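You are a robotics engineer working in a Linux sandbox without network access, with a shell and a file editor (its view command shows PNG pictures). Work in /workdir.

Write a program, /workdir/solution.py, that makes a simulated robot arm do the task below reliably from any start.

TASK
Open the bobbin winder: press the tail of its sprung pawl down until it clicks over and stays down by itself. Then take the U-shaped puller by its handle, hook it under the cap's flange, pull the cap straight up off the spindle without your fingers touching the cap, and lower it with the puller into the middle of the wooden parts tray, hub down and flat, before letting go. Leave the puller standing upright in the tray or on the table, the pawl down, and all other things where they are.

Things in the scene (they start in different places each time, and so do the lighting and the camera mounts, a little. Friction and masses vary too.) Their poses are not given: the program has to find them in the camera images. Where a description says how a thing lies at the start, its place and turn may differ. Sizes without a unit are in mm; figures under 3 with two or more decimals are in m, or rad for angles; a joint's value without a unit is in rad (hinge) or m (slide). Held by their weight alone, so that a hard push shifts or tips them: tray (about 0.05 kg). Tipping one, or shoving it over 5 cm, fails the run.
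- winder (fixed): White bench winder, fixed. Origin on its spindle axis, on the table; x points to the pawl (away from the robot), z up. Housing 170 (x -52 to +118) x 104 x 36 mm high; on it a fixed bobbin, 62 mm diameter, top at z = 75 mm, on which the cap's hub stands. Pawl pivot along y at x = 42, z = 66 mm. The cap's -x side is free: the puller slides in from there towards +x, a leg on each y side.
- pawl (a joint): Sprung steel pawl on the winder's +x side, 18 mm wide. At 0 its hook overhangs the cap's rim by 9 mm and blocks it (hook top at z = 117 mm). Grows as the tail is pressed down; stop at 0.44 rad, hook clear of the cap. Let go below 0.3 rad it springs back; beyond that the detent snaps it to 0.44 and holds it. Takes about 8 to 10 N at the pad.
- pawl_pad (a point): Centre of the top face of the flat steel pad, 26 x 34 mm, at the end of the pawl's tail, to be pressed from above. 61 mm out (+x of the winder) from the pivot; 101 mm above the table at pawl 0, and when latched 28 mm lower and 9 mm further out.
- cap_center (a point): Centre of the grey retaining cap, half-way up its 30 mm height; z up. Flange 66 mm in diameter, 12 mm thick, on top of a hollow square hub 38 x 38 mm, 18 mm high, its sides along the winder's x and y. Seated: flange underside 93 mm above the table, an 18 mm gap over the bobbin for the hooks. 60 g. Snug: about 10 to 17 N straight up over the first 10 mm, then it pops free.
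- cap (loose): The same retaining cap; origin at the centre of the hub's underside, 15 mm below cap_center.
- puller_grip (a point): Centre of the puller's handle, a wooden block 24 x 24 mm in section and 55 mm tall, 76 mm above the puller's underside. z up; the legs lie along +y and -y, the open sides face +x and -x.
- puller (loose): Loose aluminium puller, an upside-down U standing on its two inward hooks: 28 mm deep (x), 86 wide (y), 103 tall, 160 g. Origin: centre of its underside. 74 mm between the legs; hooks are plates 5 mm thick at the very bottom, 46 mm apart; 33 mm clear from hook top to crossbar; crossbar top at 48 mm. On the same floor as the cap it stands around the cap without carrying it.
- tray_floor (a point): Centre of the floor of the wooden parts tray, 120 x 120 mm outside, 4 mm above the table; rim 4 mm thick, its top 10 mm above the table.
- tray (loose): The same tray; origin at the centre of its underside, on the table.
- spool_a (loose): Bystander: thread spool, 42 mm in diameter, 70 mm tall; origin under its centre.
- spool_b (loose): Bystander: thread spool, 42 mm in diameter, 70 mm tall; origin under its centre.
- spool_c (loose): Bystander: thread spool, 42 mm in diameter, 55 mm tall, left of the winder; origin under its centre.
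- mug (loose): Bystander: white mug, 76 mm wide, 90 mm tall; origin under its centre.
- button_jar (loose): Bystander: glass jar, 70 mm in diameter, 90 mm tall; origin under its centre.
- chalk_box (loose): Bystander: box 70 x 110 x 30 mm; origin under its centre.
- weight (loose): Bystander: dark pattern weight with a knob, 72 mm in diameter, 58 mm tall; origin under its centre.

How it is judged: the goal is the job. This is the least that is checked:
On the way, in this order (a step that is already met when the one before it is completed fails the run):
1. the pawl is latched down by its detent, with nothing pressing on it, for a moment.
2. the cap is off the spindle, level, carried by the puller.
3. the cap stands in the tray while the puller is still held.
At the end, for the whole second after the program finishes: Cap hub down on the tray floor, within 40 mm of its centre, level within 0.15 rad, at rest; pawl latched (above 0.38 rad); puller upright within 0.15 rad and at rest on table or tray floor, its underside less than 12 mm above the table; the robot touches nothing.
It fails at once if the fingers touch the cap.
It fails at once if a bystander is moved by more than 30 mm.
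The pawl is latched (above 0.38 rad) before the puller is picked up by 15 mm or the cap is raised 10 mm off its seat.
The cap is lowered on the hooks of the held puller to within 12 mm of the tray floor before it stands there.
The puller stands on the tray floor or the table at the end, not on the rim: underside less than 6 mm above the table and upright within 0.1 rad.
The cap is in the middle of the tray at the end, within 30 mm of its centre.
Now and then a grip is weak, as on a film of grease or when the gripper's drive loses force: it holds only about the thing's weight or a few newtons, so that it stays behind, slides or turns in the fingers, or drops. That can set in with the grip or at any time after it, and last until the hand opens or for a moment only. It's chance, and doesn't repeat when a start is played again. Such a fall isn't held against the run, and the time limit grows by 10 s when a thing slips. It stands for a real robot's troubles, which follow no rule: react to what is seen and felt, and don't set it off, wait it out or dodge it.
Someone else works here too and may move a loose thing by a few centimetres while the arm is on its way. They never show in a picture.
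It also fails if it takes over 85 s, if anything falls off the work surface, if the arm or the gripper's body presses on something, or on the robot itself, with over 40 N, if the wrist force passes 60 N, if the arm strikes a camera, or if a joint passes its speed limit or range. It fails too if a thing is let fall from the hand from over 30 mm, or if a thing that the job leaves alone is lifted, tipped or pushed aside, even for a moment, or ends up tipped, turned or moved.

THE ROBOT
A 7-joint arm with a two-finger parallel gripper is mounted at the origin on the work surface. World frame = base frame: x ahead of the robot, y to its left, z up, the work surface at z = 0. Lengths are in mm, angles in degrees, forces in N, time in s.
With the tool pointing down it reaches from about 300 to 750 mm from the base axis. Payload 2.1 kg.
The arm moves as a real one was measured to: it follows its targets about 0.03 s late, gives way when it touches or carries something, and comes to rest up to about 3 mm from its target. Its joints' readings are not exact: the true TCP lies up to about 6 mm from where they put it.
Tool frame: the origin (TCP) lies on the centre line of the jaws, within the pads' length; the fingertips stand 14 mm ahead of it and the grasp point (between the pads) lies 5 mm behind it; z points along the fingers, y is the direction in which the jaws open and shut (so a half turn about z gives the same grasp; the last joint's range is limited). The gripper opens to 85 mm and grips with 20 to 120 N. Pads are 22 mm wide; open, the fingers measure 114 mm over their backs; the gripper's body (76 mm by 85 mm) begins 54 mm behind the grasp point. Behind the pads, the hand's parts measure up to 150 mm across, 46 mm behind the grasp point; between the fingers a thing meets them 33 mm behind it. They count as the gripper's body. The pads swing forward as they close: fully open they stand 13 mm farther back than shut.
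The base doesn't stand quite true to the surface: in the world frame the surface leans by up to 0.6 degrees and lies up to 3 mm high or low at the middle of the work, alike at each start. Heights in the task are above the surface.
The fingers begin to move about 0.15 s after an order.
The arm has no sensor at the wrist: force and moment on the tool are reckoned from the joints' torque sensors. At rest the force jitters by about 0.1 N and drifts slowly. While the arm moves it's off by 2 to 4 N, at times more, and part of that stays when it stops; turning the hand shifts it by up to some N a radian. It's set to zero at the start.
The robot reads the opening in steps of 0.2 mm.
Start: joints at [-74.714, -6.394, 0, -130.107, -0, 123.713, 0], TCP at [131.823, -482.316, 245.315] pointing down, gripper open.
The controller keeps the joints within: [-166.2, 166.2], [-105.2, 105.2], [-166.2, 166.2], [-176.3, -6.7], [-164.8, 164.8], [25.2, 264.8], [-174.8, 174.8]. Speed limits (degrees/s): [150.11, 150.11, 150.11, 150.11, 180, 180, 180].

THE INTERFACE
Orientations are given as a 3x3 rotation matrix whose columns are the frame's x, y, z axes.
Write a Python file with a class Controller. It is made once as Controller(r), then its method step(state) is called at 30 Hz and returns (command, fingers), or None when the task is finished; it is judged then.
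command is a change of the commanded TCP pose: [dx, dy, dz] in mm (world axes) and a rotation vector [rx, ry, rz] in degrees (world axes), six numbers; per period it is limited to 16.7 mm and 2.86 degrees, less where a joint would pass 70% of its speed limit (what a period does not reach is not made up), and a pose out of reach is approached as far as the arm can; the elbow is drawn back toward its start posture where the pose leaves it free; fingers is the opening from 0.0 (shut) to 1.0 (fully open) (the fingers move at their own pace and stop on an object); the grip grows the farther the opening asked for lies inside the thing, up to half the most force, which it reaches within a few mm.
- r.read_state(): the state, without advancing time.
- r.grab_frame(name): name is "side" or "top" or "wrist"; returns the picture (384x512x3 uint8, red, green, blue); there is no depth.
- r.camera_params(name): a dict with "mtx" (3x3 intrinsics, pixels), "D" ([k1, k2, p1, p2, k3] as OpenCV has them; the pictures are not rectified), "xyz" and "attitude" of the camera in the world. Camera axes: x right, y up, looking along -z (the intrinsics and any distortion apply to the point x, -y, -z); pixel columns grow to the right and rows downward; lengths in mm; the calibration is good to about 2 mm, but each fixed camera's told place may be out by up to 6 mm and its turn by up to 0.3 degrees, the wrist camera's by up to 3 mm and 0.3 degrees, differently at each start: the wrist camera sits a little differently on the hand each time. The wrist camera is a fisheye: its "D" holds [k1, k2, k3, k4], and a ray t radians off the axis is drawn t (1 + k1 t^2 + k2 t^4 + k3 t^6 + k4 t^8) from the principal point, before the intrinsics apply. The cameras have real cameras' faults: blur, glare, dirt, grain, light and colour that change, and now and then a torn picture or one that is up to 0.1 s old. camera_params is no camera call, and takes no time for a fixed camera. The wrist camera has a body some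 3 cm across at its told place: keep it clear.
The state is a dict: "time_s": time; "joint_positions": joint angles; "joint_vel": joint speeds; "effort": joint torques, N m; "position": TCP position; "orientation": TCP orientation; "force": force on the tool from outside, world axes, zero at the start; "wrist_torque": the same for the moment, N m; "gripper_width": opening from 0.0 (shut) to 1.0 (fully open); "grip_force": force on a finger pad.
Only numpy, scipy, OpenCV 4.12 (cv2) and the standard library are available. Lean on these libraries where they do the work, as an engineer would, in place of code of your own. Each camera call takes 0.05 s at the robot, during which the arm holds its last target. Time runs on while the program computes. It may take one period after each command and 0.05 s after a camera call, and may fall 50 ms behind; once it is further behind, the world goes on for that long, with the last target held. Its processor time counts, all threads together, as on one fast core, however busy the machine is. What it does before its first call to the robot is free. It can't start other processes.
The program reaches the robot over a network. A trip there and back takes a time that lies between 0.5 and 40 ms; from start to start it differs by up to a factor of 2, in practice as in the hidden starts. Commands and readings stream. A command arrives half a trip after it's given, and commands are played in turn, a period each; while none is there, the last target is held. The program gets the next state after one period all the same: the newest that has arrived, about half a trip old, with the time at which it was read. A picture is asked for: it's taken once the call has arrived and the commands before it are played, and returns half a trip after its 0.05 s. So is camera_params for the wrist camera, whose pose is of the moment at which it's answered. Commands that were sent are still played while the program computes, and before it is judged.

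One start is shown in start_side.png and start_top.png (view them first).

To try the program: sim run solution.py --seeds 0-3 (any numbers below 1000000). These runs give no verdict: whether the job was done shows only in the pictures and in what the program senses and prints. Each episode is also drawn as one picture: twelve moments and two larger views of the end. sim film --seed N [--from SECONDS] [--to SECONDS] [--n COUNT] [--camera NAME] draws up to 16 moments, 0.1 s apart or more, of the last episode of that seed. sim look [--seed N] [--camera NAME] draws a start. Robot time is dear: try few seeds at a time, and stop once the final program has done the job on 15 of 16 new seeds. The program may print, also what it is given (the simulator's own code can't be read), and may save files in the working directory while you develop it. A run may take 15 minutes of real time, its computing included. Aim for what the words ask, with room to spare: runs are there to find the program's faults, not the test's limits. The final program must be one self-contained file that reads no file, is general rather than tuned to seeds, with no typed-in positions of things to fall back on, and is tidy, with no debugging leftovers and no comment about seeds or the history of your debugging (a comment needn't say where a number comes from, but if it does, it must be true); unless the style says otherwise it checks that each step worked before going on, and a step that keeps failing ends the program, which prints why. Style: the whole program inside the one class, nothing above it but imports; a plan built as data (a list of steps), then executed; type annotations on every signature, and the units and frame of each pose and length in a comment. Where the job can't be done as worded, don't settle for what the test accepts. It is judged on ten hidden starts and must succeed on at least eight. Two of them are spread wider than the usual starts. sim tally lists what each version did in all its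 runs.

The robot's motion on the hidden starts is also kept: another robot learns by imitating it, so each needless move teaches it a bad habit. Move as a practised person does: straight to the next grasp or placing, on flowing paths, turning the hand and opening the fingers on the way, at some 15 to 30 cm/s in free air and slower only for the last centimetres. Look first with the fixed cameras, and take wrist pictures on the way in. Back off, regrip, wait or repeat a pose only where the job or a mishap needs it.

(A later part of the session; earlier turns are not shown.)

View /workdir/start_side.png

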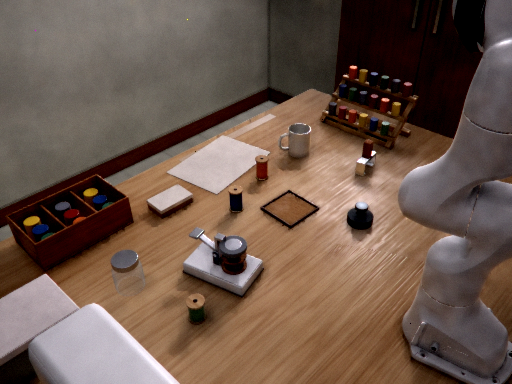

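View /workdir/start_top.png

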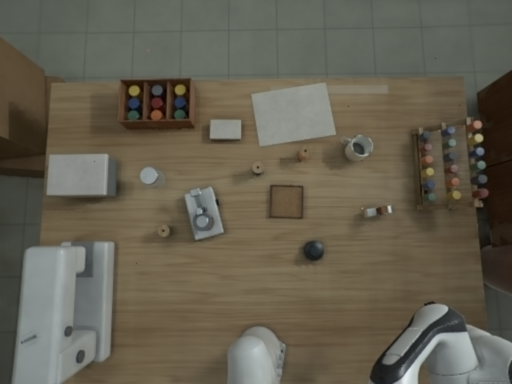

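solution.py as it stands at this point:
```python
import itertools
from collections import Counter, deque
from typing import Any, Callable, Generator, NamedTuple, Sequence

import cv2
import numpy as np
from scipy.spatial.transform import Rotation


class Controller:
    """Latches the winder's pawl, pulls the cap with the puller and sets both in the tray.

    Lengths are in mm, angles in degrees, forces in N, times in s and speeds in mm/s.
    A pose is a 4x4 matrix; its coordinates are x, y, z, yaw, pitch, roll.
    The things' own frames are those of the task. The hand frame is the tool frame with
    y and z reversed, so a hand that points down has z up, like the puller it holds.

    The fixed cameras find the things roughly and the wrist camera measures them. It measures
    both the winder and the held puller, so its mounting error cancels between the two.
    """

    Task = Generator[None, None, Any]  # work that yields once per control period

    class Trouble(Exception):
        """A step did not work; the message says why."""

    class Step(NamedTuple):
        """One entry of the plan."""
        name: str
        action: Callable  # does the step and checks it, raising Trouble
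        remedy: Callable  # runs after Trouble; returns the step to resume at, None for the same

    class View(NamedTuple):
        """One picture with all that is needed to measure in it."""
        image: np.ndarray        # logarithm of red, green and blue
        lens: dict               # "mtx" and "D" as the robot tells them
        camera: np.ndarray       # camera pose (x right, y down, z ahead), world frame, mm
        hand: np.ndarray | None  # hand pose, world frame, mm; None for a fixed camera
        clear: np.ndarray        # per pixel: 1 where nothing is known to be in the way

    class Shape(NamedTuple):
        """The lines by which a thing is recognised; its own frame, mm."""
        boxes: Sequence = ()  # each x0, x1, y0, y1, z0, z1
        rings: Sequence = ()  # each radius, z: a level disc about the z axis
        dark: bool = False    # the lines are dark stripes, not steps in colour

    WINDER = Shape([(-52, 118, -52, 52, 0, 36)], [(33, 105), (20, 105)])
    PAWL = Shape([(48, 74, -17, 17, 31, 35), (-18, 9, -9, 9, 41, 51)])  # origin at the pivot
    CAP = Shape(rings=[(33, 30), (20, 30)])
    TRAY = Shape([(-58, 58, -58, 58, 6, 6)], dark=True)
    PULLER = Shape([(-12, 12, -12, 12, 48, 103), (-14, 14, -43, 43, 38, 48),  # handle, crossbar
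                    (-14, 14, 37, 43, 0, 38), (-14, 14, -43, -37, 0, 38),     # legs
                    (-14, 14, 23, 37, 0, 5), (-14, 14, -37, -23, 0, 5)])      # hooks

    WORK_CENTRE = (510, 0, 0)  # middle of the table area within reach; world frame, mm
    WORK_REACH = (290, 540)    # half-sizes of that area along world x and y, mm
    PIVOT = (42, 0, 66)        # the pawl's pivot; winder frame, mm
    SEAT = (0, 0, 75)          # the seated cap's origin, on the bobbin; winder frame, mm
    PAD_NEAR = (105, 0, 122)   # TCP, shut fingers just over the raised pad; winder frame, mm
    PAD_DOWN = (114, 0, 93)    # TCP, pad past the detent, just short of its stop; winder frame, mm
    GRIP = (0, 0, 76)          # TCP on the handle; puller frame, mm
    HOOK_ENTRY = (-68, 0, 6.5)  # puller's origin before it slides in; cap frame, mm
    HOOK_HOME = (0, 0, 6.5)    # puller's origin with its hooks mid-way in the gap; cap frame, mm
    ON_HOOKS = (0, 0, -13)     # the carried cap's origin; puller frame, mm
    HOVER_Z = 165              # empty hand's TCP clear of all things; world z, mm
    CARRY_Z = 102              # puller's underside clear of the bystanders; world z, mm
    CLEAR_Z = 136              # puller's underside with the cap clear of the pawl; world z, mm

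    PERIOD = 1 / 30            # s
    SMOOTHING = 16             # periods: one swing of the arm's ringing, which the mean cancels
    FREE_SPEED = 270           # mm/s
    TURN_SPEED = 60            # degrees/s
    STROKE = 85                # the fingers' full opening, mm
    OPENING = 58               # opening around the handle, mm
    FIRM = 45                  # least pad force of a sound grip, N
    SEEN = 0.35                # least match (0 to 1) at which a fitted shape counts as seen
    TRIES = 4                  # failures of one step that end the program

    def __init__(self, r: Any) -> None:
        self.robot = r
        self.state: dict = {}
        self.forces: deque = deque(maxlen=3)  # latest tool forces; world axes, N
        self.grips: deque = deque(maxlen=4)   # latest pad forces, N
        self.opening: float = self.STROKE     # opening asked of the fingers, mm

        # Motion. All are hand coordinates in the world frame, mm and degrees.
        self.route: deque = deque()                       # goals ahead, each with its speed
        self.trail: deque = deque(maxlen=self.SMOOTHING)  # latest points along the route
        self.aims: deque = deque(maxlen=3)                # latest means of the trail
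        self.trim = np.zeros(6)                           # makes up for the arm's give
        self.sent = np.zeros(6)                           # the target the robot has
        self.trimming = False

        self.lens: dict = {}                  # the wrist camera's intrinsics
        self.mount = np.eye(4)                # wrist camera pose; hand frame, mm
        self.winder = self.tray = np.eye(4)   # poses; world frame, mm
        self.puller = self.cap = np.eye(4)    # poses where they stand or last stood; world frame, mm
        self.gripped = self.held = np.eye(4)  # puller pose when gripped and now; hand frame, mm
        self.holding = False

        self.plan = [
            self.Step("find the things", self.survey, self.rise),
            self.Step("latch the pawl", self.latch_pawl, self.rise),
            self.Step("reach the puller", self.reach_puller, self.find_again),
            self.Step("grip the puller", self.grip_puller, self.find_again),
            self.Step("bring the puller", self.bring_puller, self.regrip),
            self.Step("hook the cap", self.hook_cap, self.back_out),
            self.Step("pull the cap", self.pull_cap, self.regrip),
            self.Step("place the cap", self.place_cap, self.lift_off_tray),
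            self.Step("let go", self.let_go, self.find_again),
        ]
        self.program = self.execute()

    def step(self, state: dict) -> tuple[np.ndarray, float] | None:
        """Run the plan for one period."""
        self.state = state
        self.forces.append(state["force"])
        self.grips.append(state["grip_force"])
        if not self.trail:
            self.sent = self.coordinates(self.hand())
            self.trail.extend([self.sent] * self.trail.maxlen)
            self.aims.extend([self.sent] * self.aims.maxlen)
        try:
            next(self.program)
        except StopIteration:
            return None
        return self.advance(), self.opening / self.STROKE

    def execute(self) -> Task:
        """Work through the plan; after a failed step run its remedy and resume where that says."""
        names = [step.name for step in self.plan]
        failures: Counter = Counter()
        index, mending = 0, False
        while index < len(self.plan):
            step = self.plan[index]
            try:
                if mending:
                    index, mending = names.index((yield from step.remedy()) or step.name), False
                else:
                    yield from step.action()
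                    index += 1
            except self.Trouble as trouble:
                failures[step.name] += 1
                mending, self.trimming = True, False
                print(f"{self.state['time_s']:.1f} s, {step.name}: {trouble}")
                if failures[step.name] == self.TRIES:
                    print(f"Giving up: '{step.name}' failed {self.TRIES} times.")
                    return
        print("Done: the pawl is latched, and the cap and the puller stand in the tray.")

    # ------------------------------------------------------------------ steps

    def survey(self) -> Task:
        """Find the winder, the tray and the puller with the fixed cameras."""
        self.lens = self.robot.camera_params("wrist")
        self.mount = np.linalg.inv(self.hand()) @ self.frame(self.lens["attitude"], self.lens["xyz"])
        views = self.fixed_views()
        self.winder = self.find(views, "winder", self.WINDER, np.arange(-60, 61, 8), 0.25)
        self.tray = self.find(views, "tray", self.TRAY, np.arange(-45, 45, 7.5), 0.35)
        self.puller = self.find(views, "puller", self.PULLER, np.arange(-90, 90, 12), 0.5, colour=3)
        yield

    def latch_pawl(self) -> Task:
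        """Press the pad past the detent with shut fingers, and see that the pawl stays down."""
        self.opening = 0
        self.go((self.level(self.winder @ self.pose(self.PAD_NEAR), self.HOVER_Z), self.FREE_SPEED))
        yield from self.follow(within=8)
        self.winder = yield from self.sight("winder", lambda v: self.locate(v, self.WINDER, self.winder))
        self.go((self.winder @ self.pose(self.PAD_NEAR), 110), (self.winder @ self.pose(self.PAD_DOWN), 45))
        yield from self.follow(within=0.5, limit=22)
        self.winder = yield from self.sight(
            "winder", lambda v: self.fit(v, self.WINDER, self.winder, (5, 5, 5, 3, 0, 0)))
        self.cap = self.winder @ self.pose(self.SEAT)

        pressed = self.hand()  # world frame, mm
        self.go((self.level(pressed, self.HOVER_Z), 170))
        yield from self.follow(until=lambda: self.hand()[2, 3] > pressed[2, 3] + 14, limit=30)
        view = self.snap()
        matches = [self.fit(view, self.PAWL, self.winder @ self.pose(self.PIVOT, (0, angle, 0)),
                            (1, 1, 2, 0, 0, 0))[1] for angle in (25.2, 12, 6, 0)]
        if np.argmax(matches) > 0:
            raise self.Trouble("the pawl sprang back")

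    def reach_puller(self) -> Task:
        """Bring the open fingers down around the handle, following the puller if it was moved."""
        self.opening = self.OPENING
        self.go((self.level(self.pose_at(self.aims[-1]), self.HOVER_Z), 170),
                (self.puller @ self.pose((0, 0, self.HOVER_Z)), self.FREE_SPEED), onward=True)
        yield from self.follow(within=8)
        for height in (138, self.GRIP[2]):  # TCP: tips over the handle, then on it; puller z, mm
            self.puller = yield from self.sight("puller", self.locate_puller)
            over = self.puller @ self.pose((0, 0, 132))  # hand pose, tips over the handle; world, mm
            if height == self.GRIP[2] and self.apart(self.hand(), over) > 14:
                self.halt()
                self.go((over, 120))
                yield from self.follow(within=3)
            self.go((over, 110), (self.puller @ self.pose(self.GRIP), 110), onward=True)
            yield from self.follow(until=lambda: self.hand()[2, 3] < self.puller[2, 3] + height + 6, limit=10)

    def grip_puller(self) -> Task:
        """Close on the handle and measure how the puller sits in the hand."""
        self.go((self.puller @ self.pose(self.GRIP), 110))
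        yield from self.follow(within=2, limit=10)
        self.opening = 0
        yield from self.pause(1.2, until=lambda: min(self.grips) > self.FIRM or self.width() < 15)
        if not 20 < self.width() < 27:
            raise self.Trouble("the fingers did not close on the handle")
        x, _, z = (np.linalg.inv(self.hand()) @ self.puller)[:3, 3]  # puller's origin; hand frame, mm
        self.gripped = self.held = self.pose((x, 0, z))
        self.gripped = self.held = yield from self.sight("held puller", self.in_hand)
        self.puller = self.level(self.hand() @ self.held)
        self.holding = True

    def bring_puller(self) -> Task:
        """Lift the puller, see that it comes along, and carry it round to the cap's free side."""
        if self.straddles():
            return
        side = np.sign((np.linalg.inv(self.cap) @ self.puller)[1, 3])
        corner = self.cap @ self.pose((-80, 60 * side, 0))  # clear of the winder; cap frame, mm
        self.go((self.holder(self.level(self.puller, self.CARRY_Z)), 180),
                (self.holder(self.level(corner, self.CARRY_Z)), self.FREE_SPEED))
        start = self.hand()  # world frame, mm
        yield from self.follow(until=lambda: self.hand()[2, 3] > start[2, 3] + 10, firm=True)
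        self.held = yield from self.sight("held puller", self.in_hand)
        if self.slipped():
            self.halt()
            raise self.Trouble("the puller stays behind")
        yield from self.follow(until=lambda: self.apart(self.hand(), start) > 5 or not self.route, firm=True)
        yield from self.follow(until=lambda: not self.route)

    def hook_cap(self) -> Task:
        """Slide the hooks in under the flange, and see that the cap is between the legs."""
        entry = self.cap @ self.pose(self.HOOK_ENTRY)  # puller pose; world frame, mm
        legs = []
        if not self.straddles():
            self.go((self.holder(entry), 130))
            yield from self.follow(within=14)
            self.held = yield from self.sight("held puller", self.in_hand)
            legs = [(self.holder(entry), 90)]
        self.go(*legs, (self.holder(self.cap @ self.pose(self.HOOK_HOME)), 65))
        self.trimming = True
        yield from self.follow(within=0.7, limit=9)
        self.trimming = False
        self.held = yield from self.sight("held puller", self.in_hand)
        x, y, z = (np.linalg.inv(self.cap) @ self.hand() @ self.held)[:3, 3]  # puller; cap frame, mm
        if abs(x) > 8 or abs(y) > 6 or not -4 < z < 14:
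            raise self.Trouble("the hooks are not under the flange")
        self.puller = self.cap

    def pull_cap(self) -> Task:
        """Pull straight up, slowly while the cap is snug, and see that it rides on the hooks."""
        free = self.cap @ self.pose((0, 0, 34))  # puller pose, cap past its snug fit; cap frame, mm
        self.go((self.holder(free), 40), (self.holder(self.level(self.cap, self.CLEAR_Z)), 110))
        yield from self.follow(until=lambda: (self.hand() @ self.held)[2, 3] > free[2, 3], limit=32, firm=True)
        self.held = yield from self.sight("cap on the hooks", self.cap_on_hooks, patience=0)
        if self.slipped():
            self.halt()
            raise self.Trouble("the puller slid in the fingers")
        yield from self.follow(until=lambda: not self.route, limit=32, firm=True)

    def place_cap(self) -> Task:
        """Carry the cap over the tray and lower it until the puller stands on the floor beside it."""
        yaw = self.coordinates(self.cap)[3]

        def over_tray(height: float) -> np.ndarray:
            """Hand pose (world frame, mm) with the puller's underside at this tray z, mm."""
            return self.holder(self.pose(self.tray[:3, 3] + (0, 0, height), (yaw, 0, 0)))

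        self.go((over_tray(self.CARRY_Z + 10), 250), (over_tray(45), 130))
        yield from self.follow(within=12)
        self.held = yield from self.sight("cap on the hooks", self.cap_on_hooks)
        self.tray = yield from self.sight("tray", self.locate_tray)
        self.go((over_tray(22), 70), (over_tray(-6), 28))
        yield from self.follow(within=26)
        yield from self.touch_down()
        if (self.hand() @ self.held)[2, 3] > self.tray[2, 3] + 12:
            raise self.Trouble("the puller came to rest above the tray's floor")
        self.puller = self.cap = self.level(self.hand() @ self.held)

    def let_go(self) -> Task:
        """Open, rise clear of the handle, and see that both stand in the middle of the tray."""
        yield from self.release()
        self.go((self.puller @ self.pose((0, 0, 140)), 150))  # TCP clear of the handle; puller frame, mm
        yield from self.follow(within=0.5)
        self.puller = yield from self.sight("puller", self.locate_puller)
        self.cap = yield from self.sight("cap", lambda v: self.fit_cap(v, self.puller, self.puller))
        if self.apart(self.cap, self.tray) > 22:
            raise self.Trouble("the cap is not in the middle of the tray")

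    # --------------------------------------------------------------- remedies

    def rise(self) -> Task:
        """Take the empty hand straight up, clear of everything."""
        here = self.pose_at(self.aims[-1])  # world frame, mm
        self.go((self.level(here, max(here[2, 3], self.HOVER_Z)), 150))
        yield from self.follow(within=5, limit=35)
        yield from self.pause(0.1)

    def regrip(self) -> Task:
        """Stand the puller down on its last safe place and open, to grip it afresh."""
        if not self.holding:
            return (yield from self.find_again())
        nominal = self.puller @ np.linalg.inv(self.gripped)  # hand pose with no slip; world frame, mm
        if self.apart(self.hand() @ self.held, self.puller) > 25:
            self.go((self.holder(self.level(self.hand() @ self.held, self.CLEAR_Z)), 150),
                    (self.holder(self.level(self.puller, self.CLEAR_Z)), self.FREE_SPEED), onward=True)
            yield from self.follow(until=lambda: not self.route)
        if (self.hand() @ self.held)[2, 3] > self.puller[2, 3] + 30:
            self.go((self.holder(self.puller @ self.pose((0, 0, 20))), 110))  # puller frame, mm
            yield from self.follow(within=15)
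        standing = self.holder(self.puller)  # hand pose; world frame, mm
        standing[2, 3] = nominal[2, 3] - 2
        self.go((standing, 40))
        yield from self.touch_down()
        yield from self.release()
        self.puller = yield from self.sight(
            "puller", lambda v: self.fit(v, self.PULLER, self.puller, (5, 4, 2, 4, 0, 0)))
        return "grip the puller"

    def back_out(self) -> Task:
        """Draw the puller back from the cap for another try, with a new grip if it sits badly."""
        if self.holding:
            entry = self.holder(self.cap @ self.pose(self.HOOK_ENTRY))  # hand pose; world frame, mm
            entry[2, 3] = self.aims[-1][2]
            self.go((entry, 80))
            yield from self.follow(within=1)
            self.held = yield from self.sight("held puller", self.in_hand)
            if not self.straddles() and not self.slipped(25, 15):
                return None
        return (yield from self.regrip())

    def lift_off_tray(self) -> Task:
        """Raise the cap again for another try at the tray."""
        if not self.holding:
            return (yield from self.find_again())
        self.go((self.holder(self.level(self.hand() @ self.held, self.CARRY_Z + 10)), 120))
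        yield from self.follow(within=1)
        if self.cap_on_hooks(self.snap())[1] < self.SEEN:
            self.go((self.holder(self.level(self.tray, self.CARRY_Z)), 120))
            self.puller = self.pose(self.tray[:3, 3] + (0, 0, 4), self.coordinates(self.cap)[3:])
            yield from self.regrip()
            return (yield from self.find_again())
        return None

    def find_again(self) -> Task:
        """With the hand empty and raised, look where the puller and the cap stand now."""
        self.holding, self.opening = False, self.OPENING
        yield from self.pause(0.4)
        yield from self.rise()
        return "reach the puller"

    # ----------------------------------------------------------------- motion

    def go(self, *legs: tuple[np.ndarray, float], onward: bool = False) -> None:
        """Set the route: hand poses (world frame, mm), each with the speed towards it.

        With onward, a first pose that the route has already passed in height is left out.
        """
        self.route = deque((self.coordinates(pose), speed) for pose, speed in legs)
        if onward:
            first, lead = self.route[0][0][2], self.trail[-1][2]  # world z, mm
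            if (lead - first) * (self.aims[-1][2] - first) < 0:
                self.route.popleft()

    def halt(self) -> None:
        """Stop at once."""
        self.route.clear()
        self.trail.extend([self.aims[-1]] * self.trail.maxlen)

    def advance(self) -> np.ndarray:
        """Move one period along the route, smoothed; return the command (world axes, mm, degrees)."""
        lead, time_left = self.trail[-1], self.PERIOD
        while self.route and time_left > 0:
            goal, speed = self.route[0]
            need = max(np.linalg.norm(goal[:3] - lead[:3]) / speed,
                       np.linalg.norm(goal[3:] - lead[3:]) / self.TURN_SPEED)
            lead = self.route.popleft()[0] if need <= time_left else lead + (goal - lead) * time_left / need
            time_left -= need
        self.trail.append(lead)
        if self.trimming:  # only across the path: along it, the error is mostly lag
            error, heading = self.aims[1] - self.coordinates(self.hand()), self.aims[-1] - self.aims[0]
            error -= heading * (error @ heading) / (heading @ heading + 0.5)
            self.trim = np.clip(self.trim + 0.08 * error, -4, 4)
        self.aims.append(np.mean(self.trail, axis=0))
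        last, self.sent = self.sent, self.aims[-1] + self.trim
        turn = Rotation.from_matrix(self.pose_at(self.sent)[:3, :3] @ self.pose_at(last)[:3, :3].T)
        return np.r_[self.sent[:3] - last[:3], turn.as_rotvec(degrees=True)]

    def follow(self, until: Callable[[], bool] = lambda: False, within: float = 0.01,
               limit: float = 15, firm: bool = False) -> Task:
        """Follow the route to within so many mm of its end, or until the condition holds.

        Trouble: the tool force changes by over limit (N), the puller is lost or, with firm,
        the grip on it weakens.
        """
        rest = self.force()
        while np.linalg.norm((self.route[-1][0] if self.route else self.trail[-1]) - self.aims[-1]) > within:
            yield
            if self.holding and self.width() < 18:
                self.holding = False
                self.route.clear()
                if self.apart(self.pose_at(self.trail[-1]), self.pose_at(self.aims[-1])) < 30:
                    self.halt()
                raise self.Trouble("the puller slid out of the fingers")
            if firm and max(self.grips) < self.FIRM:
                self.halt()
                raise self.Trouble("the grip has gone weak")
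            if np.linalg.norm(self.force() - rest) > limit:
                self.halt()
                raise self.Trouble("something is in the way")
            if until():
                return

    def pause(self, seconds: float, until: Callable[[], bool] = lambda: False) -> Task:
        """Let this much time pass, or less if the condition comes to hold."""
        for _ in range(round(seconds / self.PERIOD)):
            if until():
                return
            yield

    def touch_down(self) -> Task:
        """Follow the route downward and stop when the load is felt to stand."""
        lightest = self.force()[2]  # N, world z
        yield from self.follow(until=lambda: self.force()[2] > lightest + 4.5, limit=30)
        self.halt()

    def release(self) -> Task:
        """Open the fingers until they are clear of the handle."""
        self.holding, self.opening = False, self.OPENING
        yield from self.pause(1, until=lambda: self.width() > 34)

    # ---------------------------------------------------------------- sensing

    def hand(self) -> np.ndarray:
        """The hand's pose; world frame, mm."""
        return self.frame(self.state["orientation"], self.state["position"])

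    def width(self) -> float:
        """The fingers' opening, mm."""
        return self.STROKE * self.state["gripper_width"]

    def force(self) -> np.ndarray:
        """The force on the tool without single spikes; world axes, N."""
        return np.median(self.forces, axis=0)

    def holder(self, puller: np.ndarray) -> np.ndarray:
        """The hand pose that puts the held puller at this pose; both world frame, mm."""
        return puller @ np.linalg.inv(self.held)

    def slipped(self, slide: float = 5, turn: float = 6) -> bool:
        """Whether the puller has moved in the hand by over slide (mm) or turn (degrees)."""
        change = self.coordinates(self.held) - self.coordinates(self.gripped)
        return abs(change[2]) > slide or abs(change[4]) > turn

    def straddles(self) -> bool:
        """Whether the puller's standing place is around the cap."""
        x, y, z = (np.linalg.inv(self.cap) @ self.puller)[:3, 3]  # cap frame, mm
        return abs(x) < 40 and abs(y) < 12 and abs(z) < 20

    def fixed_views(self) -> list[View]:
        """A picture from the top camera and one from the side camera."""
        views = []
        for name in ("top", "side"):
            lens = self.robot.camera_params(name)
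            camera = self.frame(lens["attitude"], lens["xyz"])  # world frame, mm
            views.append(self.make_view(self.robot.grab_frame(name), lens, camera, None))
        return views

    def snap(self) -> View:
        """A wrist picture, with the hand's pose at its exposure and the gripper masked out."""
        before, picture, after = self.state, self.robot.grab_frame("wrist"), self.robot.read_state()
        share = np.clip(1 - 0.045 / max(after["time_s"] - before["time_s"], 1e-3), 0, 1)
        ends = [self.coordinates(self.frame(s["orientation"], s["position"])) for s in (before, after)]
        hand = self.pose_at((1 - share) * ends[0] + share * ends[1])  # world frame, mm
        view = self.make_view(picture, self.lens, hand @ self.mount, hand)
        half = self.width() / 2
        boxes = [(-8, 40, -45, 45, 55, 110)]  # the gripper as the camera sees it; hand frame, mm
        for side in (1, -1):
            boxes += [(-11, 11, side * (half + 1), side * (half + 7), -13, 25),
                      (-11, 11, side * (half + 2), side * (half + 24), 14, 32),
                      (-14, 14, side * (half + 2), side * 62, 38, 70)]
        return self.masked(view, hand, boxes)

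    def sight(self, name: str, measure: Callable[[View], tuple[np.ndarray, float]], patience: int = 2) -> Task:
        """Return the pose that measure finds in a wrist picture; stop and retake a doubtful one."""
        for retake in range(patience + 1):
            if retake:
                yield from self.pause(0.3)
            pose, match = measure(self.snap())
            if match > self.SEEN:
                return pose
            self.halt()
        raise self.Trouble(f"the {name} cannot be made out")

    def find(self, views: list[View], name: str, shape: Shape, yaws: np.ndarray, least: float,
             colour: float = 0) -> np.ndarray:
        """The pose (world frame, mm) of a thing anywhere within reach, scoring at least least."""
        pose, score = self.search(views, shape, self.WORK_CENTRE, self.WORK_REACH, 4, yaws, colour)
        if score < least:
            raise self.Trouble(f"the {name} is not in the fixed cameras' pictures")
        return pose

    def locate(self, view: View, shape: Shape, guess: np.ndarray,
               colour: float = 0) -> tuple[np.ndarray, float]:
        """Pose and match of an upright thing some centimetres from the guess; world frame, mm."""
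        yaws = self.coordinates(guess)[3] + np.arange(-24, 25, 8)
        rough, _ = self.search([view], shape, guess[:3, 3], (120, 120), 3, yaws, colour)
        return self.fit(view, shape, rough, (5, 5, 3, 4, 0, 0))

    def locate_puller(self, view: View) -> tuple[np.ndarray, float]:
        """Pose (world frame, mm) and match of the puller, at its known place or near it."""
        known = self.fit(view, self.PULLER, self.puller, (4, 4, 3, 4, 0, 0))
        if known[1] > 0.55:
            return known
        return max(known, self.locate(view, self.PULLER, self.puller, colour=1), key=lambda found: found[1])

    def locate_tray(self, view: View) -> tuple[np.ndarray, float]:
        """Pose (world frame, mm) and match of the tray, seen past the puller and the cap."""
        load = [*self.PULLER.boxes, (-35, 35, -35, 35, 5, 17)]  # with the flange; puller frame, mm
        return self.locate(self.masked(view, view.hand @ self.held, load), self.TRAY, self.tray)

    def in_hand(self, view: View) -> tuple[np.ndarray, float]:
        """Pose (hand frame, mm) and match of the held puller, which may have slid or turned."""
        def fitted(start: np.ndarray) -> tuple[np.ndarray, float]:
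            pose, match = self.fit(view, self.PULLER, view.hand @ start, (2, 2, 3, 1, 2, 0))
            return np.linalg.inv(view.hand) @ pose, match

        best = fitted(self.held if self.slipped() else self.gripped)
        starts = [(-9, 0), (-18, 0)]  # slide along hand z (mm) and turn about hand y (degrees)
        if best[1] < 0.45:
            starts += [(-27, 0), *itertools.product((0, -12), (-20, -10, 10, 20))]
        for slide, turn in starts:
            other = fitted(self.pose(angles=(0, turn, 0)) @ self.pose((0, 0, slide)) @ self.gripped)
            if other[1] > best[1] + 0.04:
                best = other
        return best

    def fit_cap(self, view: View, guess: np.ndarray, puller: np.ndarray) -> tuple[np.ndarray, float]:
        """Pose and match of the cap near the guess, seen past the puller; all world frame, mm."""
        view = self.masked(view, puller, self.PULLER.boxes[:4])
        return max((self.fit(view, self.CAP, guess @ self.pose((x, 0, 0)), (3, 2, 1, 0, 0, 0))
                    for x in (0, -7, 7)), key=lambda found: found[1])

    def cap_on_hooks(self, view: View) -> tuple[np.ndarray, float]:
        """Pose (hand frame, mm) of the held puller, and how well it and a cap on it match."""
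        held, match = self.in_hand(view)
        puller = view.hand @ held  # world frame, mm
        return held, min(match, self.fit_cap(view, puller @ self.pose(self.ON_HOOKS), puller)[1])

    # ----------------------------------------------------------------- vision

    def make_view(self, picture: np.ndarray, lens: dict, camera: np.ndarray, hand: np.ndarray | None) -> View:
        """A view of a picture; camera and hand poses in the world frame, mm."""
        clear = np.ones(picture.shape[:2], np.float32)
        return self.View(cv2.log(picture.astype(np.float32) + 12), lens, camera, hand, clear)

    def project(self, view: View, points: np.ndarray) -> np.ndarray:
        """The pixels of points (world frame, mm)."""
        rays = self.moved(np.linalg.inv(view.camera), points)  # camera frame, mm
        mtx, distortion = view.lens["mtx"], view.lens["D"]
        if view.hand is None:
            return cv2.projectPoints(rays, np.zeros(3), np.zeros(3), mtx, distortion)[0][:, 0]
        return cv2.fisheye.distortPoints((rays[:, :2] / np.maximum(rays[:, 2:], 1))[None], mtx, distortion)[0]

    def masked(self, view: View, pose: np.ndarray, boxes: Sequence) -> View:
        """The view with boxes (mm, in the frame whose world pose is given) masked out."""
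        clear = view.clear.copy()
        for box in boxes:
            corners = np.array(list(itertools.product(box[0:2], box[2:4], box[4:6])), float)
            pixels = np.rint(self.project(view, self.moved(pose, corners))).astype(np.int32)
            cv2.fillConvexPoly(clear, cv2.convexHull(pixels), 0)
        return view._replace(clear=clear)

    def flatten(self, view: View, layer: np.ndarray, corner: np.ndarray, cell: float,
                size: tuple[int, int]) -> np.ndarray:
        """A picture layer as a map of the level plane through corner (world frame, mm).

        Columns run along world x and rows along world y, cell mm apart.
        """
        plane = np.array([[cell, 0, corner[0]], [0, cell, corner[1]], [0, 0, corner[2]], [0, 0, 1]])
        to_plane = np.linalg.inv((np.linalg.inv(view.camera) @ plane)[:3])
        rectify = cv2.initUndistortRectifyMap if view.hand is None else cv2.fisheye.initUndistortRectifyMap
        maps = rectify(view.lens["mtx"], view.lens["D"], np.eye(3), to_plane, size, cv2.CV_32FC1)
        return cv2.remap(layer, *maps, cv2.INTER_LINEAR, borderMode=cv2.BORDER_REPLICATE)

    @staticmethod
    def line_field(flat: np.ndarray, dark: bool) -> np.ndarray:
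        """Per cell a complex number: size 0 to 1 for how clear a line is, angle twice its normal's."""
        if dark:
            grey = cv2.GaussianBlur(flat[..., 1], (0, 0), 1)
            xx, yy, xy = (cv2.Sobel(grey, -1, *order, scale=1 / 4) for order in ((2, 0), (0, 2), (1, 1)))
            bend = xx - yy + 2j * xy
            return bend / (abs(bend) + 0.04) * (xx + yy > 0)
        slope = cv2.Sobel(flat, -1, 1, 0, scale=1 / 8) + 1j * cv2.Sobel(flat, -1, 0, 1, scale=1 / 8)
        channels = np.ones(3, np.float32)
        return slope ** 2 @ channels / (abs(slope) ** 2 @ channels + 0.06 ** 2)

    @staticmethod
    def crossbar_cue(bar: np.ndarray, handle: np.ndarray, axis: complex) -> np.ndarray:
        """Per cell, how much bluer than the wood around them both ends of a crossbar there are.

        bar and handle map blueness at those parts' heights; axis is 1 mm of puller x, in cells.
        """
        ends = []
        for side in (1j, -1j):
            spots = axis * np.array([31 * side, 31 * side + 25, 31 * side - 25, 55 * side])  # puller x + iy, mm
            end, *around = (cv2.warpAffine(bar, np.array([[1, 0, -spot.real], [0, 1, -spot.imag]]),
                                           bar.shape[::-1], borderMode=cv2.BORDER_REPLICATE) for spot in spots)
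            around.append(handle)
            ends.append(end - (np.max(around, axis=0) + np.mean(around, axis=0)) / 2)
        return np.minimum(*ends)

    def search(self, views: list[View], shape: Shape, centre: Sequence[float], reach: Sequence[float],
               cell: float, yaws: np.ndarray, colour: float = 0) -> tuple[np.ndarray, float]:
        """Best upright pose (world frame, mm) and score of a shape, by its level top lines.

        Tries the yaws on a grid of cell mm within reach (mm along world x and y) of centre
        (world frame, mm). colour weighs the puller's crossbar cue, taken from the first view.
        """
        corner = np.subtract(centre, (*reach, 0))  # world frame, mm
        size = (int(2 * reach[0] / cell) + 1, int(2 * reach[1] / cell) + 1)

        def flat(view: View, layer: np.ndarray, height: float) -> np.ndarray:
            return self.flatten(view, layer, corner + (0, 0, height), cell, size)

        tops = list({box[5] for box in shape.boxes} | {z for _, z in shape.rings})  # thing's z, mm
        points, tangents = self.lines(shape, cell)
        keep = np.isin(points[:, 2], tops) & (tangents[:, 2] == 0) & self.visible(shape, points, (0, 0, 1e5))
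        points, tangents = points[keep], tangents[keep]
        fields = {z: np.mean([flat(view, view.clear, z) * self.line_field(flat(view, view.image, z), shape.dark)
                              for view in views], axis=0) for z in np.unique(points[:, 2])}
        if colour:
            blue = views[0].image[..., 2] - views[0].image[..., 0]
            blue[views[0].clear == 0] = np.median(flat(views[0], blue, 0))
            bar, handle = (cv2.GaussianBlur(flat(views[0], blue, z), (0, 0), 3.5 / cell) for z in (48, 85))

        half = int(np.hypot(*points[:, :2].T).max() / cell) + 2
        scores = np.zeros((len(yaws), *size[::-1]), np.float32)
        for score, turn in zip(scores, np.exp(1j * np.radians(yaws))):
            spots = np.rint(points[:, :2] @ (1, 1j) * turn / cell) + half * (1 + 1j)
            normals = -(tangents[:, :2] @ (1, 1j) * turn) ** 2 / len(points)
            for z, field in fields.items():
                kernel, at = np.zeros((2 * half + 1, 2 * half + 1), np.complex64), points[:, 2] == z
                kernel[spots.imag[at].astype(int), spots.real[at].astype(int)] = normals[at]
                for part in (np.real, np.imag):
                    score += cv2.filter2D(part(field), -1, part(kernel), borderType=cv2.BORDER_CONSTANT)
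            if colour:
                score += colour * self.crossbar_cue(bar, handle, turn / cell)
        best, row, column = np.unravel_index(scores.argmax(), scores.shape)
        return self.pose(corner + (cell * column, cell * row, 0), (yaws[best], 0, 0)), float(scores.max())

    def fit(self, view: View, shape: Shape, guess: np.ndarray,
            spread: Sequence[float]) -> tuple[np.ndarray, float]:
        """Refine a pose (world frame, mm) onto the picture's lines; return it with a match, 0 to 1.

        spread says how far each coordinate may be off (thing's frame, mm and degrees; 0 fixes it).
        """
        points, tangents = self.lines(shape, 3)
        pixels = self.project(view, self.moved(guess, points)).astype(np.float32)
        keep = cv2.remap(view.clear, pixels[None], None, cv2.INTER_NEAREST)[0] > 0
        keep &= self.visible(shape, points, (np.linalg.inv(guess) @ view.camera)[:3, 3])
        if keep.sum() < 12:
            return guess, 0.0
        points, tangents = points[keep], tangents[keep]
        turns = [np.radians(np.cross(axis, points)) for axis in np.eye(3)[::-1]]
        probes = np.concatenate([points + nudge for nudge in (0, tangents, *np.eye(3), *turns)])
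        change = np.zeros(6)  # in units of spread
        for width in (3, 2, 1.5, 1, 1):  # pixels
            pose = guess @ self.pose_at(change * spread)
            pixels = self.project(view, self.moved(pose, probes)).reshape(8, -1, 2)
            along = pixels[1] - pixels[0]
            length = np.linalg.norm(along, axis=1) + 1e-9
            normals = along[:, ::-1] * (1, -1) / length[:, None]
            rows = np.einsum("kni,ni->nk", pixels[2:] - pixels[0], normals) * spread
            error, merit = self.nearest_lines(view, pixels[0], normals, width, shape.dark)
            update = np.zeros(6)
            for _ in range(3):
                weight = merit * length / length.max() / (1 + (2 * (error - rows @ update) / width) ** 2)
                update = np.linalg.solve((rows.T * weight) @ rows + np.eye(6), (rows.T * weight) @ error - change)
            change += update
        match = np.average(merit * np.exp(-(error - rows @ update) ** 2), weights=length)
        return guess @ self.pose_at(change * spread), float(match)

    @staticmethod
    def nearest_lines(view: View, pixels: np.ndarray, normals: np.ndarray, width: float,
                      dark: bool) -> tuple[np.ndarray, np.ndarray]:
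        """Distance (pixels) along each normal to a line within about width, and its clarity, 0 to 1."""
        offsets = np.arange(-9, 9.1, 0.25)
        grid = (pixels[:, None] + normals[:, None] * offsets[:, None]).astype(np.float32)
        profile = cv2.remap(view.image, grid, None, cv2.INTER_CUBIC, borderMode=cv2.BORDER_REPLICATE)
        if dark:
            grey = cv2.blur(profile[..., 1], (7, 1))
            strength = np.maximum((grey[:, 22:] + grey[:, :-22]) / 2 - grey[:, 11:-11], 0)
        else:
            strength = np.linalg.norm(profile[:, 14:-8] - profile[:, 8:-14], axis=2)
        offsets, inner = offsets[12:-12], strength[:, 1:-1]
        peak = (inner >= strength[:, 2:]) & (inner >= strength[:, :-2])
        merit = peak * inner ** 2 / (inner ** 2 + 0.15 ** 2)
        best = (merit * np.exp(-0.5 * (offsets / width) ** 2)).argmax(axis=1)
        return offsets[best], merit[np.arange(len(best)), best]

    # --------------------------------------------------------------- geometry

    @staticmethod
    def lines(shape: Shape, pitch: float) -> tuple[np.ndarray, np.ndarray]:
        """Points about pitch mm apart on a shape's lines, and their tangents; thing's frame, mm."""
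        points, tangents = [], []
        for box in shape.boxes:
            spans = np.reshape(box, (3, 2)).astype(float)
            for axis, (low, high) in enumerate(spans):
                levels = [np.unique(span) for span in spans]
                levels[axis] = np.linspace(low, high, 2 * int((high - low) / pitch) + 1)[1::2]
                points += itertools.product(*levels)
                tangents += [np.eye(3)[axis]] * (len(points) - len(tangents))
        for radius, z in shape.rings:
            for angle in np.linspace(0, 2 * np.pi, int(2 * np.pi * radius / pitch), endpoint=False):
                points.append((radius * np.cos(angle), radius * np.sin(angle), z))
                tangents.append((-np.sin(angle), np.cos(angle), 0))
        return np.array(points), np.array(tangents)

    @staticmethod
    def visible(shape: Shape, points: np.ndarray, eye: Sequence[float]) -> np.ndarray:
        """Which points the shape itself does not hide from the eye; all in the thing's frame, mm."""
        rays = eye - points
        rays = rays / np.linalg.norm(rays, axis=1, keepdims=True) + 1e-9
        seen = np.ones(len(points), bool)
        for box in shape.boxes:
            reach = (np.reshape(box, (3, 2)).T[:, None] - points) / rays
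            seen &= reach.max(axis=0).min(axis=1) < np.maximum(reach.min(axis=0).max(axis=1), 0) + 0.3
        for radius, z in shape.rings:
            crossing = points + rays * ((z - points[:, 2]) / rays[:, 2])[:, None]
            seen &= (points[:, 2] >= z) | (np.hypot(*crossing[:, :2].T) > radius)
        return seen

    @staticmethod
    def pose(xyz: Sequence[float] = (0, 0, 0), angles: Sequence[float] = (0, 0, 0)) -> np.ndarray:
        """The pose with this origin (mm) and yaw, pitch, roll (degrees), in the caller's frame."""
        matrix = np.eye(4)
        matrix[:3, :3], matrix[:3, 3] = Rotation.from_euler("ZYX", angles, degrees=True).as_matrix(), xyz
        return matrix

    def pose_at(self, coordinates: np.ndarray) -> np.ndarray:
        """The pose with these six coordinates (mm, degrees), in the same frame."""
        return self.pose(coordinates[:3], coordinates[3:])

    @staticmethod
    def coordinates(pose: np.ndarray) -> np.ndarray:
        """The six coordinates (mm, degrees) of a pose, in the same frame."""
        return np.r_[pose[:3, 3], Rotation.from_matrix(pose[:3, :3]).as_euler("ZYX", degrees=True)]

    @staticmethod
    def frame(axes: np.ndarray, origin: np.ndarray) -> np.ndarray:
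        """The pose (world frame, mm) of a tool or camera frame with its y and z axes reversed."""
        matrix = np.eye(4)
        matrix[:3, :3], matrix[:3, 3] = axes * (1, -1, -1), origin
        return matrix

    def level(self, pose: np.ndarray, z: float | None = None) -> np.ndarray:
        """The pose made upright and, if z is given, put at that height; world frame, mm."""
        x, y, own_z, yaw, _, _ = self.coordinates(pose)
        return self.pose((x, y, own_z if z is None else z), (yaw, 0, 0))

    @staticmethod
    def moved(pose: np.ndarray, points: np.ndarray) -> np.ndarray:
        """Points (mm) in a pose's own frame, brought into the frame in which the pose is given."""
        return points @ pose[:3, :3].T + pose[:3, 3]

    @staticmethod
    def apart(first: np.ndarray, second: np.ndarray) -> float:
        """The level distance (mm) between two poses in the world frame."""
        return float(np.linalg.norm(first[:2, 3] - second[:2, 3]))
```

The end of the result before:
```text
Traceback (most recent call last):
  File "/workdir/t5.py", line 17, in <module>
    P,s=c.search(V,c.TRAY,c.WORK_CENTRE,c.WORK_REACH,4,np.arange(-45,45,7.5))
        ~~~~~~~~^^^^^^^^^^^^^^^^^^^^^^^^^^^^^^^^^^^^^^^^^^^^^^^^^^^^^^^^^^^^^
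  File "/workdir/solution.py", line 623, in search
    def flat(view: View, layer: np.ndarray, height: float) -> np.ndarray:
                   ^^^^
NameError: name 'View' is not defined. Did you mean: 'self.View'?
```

```bash
cd /workdir; sed -i '1i from __future__ import annotations\n' solution.py; sed -i 's/def flat(view: View,/def flat(view: Controller.View,/' solution.py; sed -i '1,2d' solution.py; head -3 solution.py; python3 t5.py
```

```text
import itertools
from collections import Counter, deque
from typing import Any, Callable, Generator, NamedTuple, Sequence
[ 580.  -368.     7.5] 0.68 0.28 | [ 408.  -176.     7.5] 0.37 0.21 | [568. -32.   0.] 0.57 0.37 | [ 564.  -352.    -7.5] 0.66 0.31 | [ 564.  -224.     7.5] 0.72 0.31 | [ 436. -116.   15.] 0.54 0.34 | [ 420. -272.  -15.] 0.69 0.3 | [ 436.  -284.    -7.5] 0.7 0.25 | [ 608.  -120.    -7.5] 0.66 0.29 | [ 412. -244.    0.] 0.4 0.19 | [ 572.  -196.     7.5] 0.49 0.35 | [ 568.  -392.    -7.5] 0.52 0.26 | [ 420. -212.  -15.] 0.69 0.37 | [ 492.  -160.    -7.5] 0.57 0.26 | [ 552.  -212.     7.5] 0.66 0.29 | [440.  -16.    7.5] 0.59 0.27 | [ 584.  -128.    -7.5] 0.46 0.26 | [ 524.  -228.    -7.5] 0.35 0.22 | [ 588.  -304.    -7.5] 0.48 0.35 | [ 504. -108.   15.] 0.65 0.28 | [ 636.  -172.     7.5] 0.6 0.28 | [ 480.  -116.    -7.5] 0.5 0.2 | [ 528.  -184.     7.5] 0.51 0.37 | [ 460. -336.    0.] 0.47 0.37 | 
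[ 572.4 -223.8   -0.5    5.2] 0.87 cap 0.51 0.04 [ 573.  -223.6   -1.     5.1] 0.81 cap 0.53 0.04 [0.44, 0.46, 0.49, 0.54] [0.7, 0.56, 0.4, 0.36] nocap [0.29, 0.28, 0.39]
[ 422.2 -270.6   -1.2  -15. ] 0.58 cap 0.62 0.05 [ 427.1 -271.3   -1.7  -14.8] 0.56 cap 0.61 0.05 [0.29, 0.45, 0.43, 0.56] [0.59, 0.5, 0.49, 0.34] nocap [0.35, 0.38, 0.34]
[ 446.2 -124.9   -2.8   14.6] 0.63 cap 0.56 0.05 [ 448.3 -124.4   -2.2   15.5] 0.51 cap 0.62 0.05 [0.31, 0.41, 0.45, 0.53] [0.63, 0.55, 0.44, 0.39] nocap [0.31, 0.31, 0.45]
[ 613.  -121.8   -1.1   -6.2] 0.8 cap 0.52 0.04 [ 613.1 -121.8   -1.3   -6.7] 0.82 cap 0.5 0.04 [0.31, 0.33, 0.46, 0.41] [0.58, 0.52, 0.43, 0.36] nocap [0.32, 0.35, 0.36]
[ 442.8 -279.    -1.4   -7.8] 0.75 cap 0.57 0.04 [ 442.7 -278.3   -1.1   -8.8] 0.74 cap 0.62 0.04 [0.34, 0.46, 0.51, 0.61] [0.69, 0.47, 0.41, 0.39] nocap [0.27, 0.34, 0.29]
[ 584.7 -209.2   -0.2   11.7] 0.86 cap 0.55 0.04 [ 584.6 -210.3   -2.8   11.4] 0.79 cap 0.59 0.04 [0.46, 0.51, 0.55, 0.65] [0.63, 0.53, 0.42, 0.36] nocap [0.31, 0.3, 0.47]
[ 421.9 -263.5    0.3   -0.5] 0.81 cap 0.45 0.05 [ 421.5 -264.3   -1.9    0.2] 0.81 cap 0.48 0.05 [0.31, 0.32, 0.4, 0.33] [0.6, 0.51, 0.42, 0.33] nocap [0.25, 0.25, 0.37]
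[ 571.6 -390.7   -0.6   -4.3] 0.77 cap 0.43 0.05 [ 571.3 -391.4   -2.8   -4.3] 0.67 cap 0.5 0.04 [0.27, 0.3, 0.38, 0.44] [0.6, 0.53, 0.46, 0.38] nocap [0.37, 0.37, 0.33]
[ 422.7 -218.4    1.1  -16.8] 0.84 cap 0.57 0.05 [ 423.1 -218.6   -1.6  -17.1] 0.79 cap 0.61 0.04 [0.48, 0.49, 0.38, 0.52] [0.64, 0.5, 0.41, 0.39] nocap [0.4, 0.39, 0.28]
[ 559.9 -214.4   -0.1    8.6] 0.82 cap 0.51 0.05 [ 559.8 -213.6   -0.5    8.5] 0.82 cap 0.51 0.05 [0.45, 0.41, 0.43, 0.56] [0.63, 0.49, 0.43, 0.37] nocap [0.33, 0.46, 0.33]
[ 503.3 -161.8    1.2   -7.1] 0.79 cap 0.52 0.05 [ 503.4 -162.2   -2.5   -7.2] 0.74 cap 0.53 0.04 [0.43, 0.5, 0.55, 0.69] [0.68, 0.52, 0.44, 0.38] nocap [0.38, 0.38, 0.31]
[448.4 -25.2   0.5   9.9] 0.83 cap 0.49 0.04 [451.2 -22.6   0.7   9.6] 0.64 cap 0.52 0.04 [0.44, 0.46, 0.51, 0.65] [0.6, 0.5, 0.38, 0.39] nocap [0.26, 0.33, 0.42]
```

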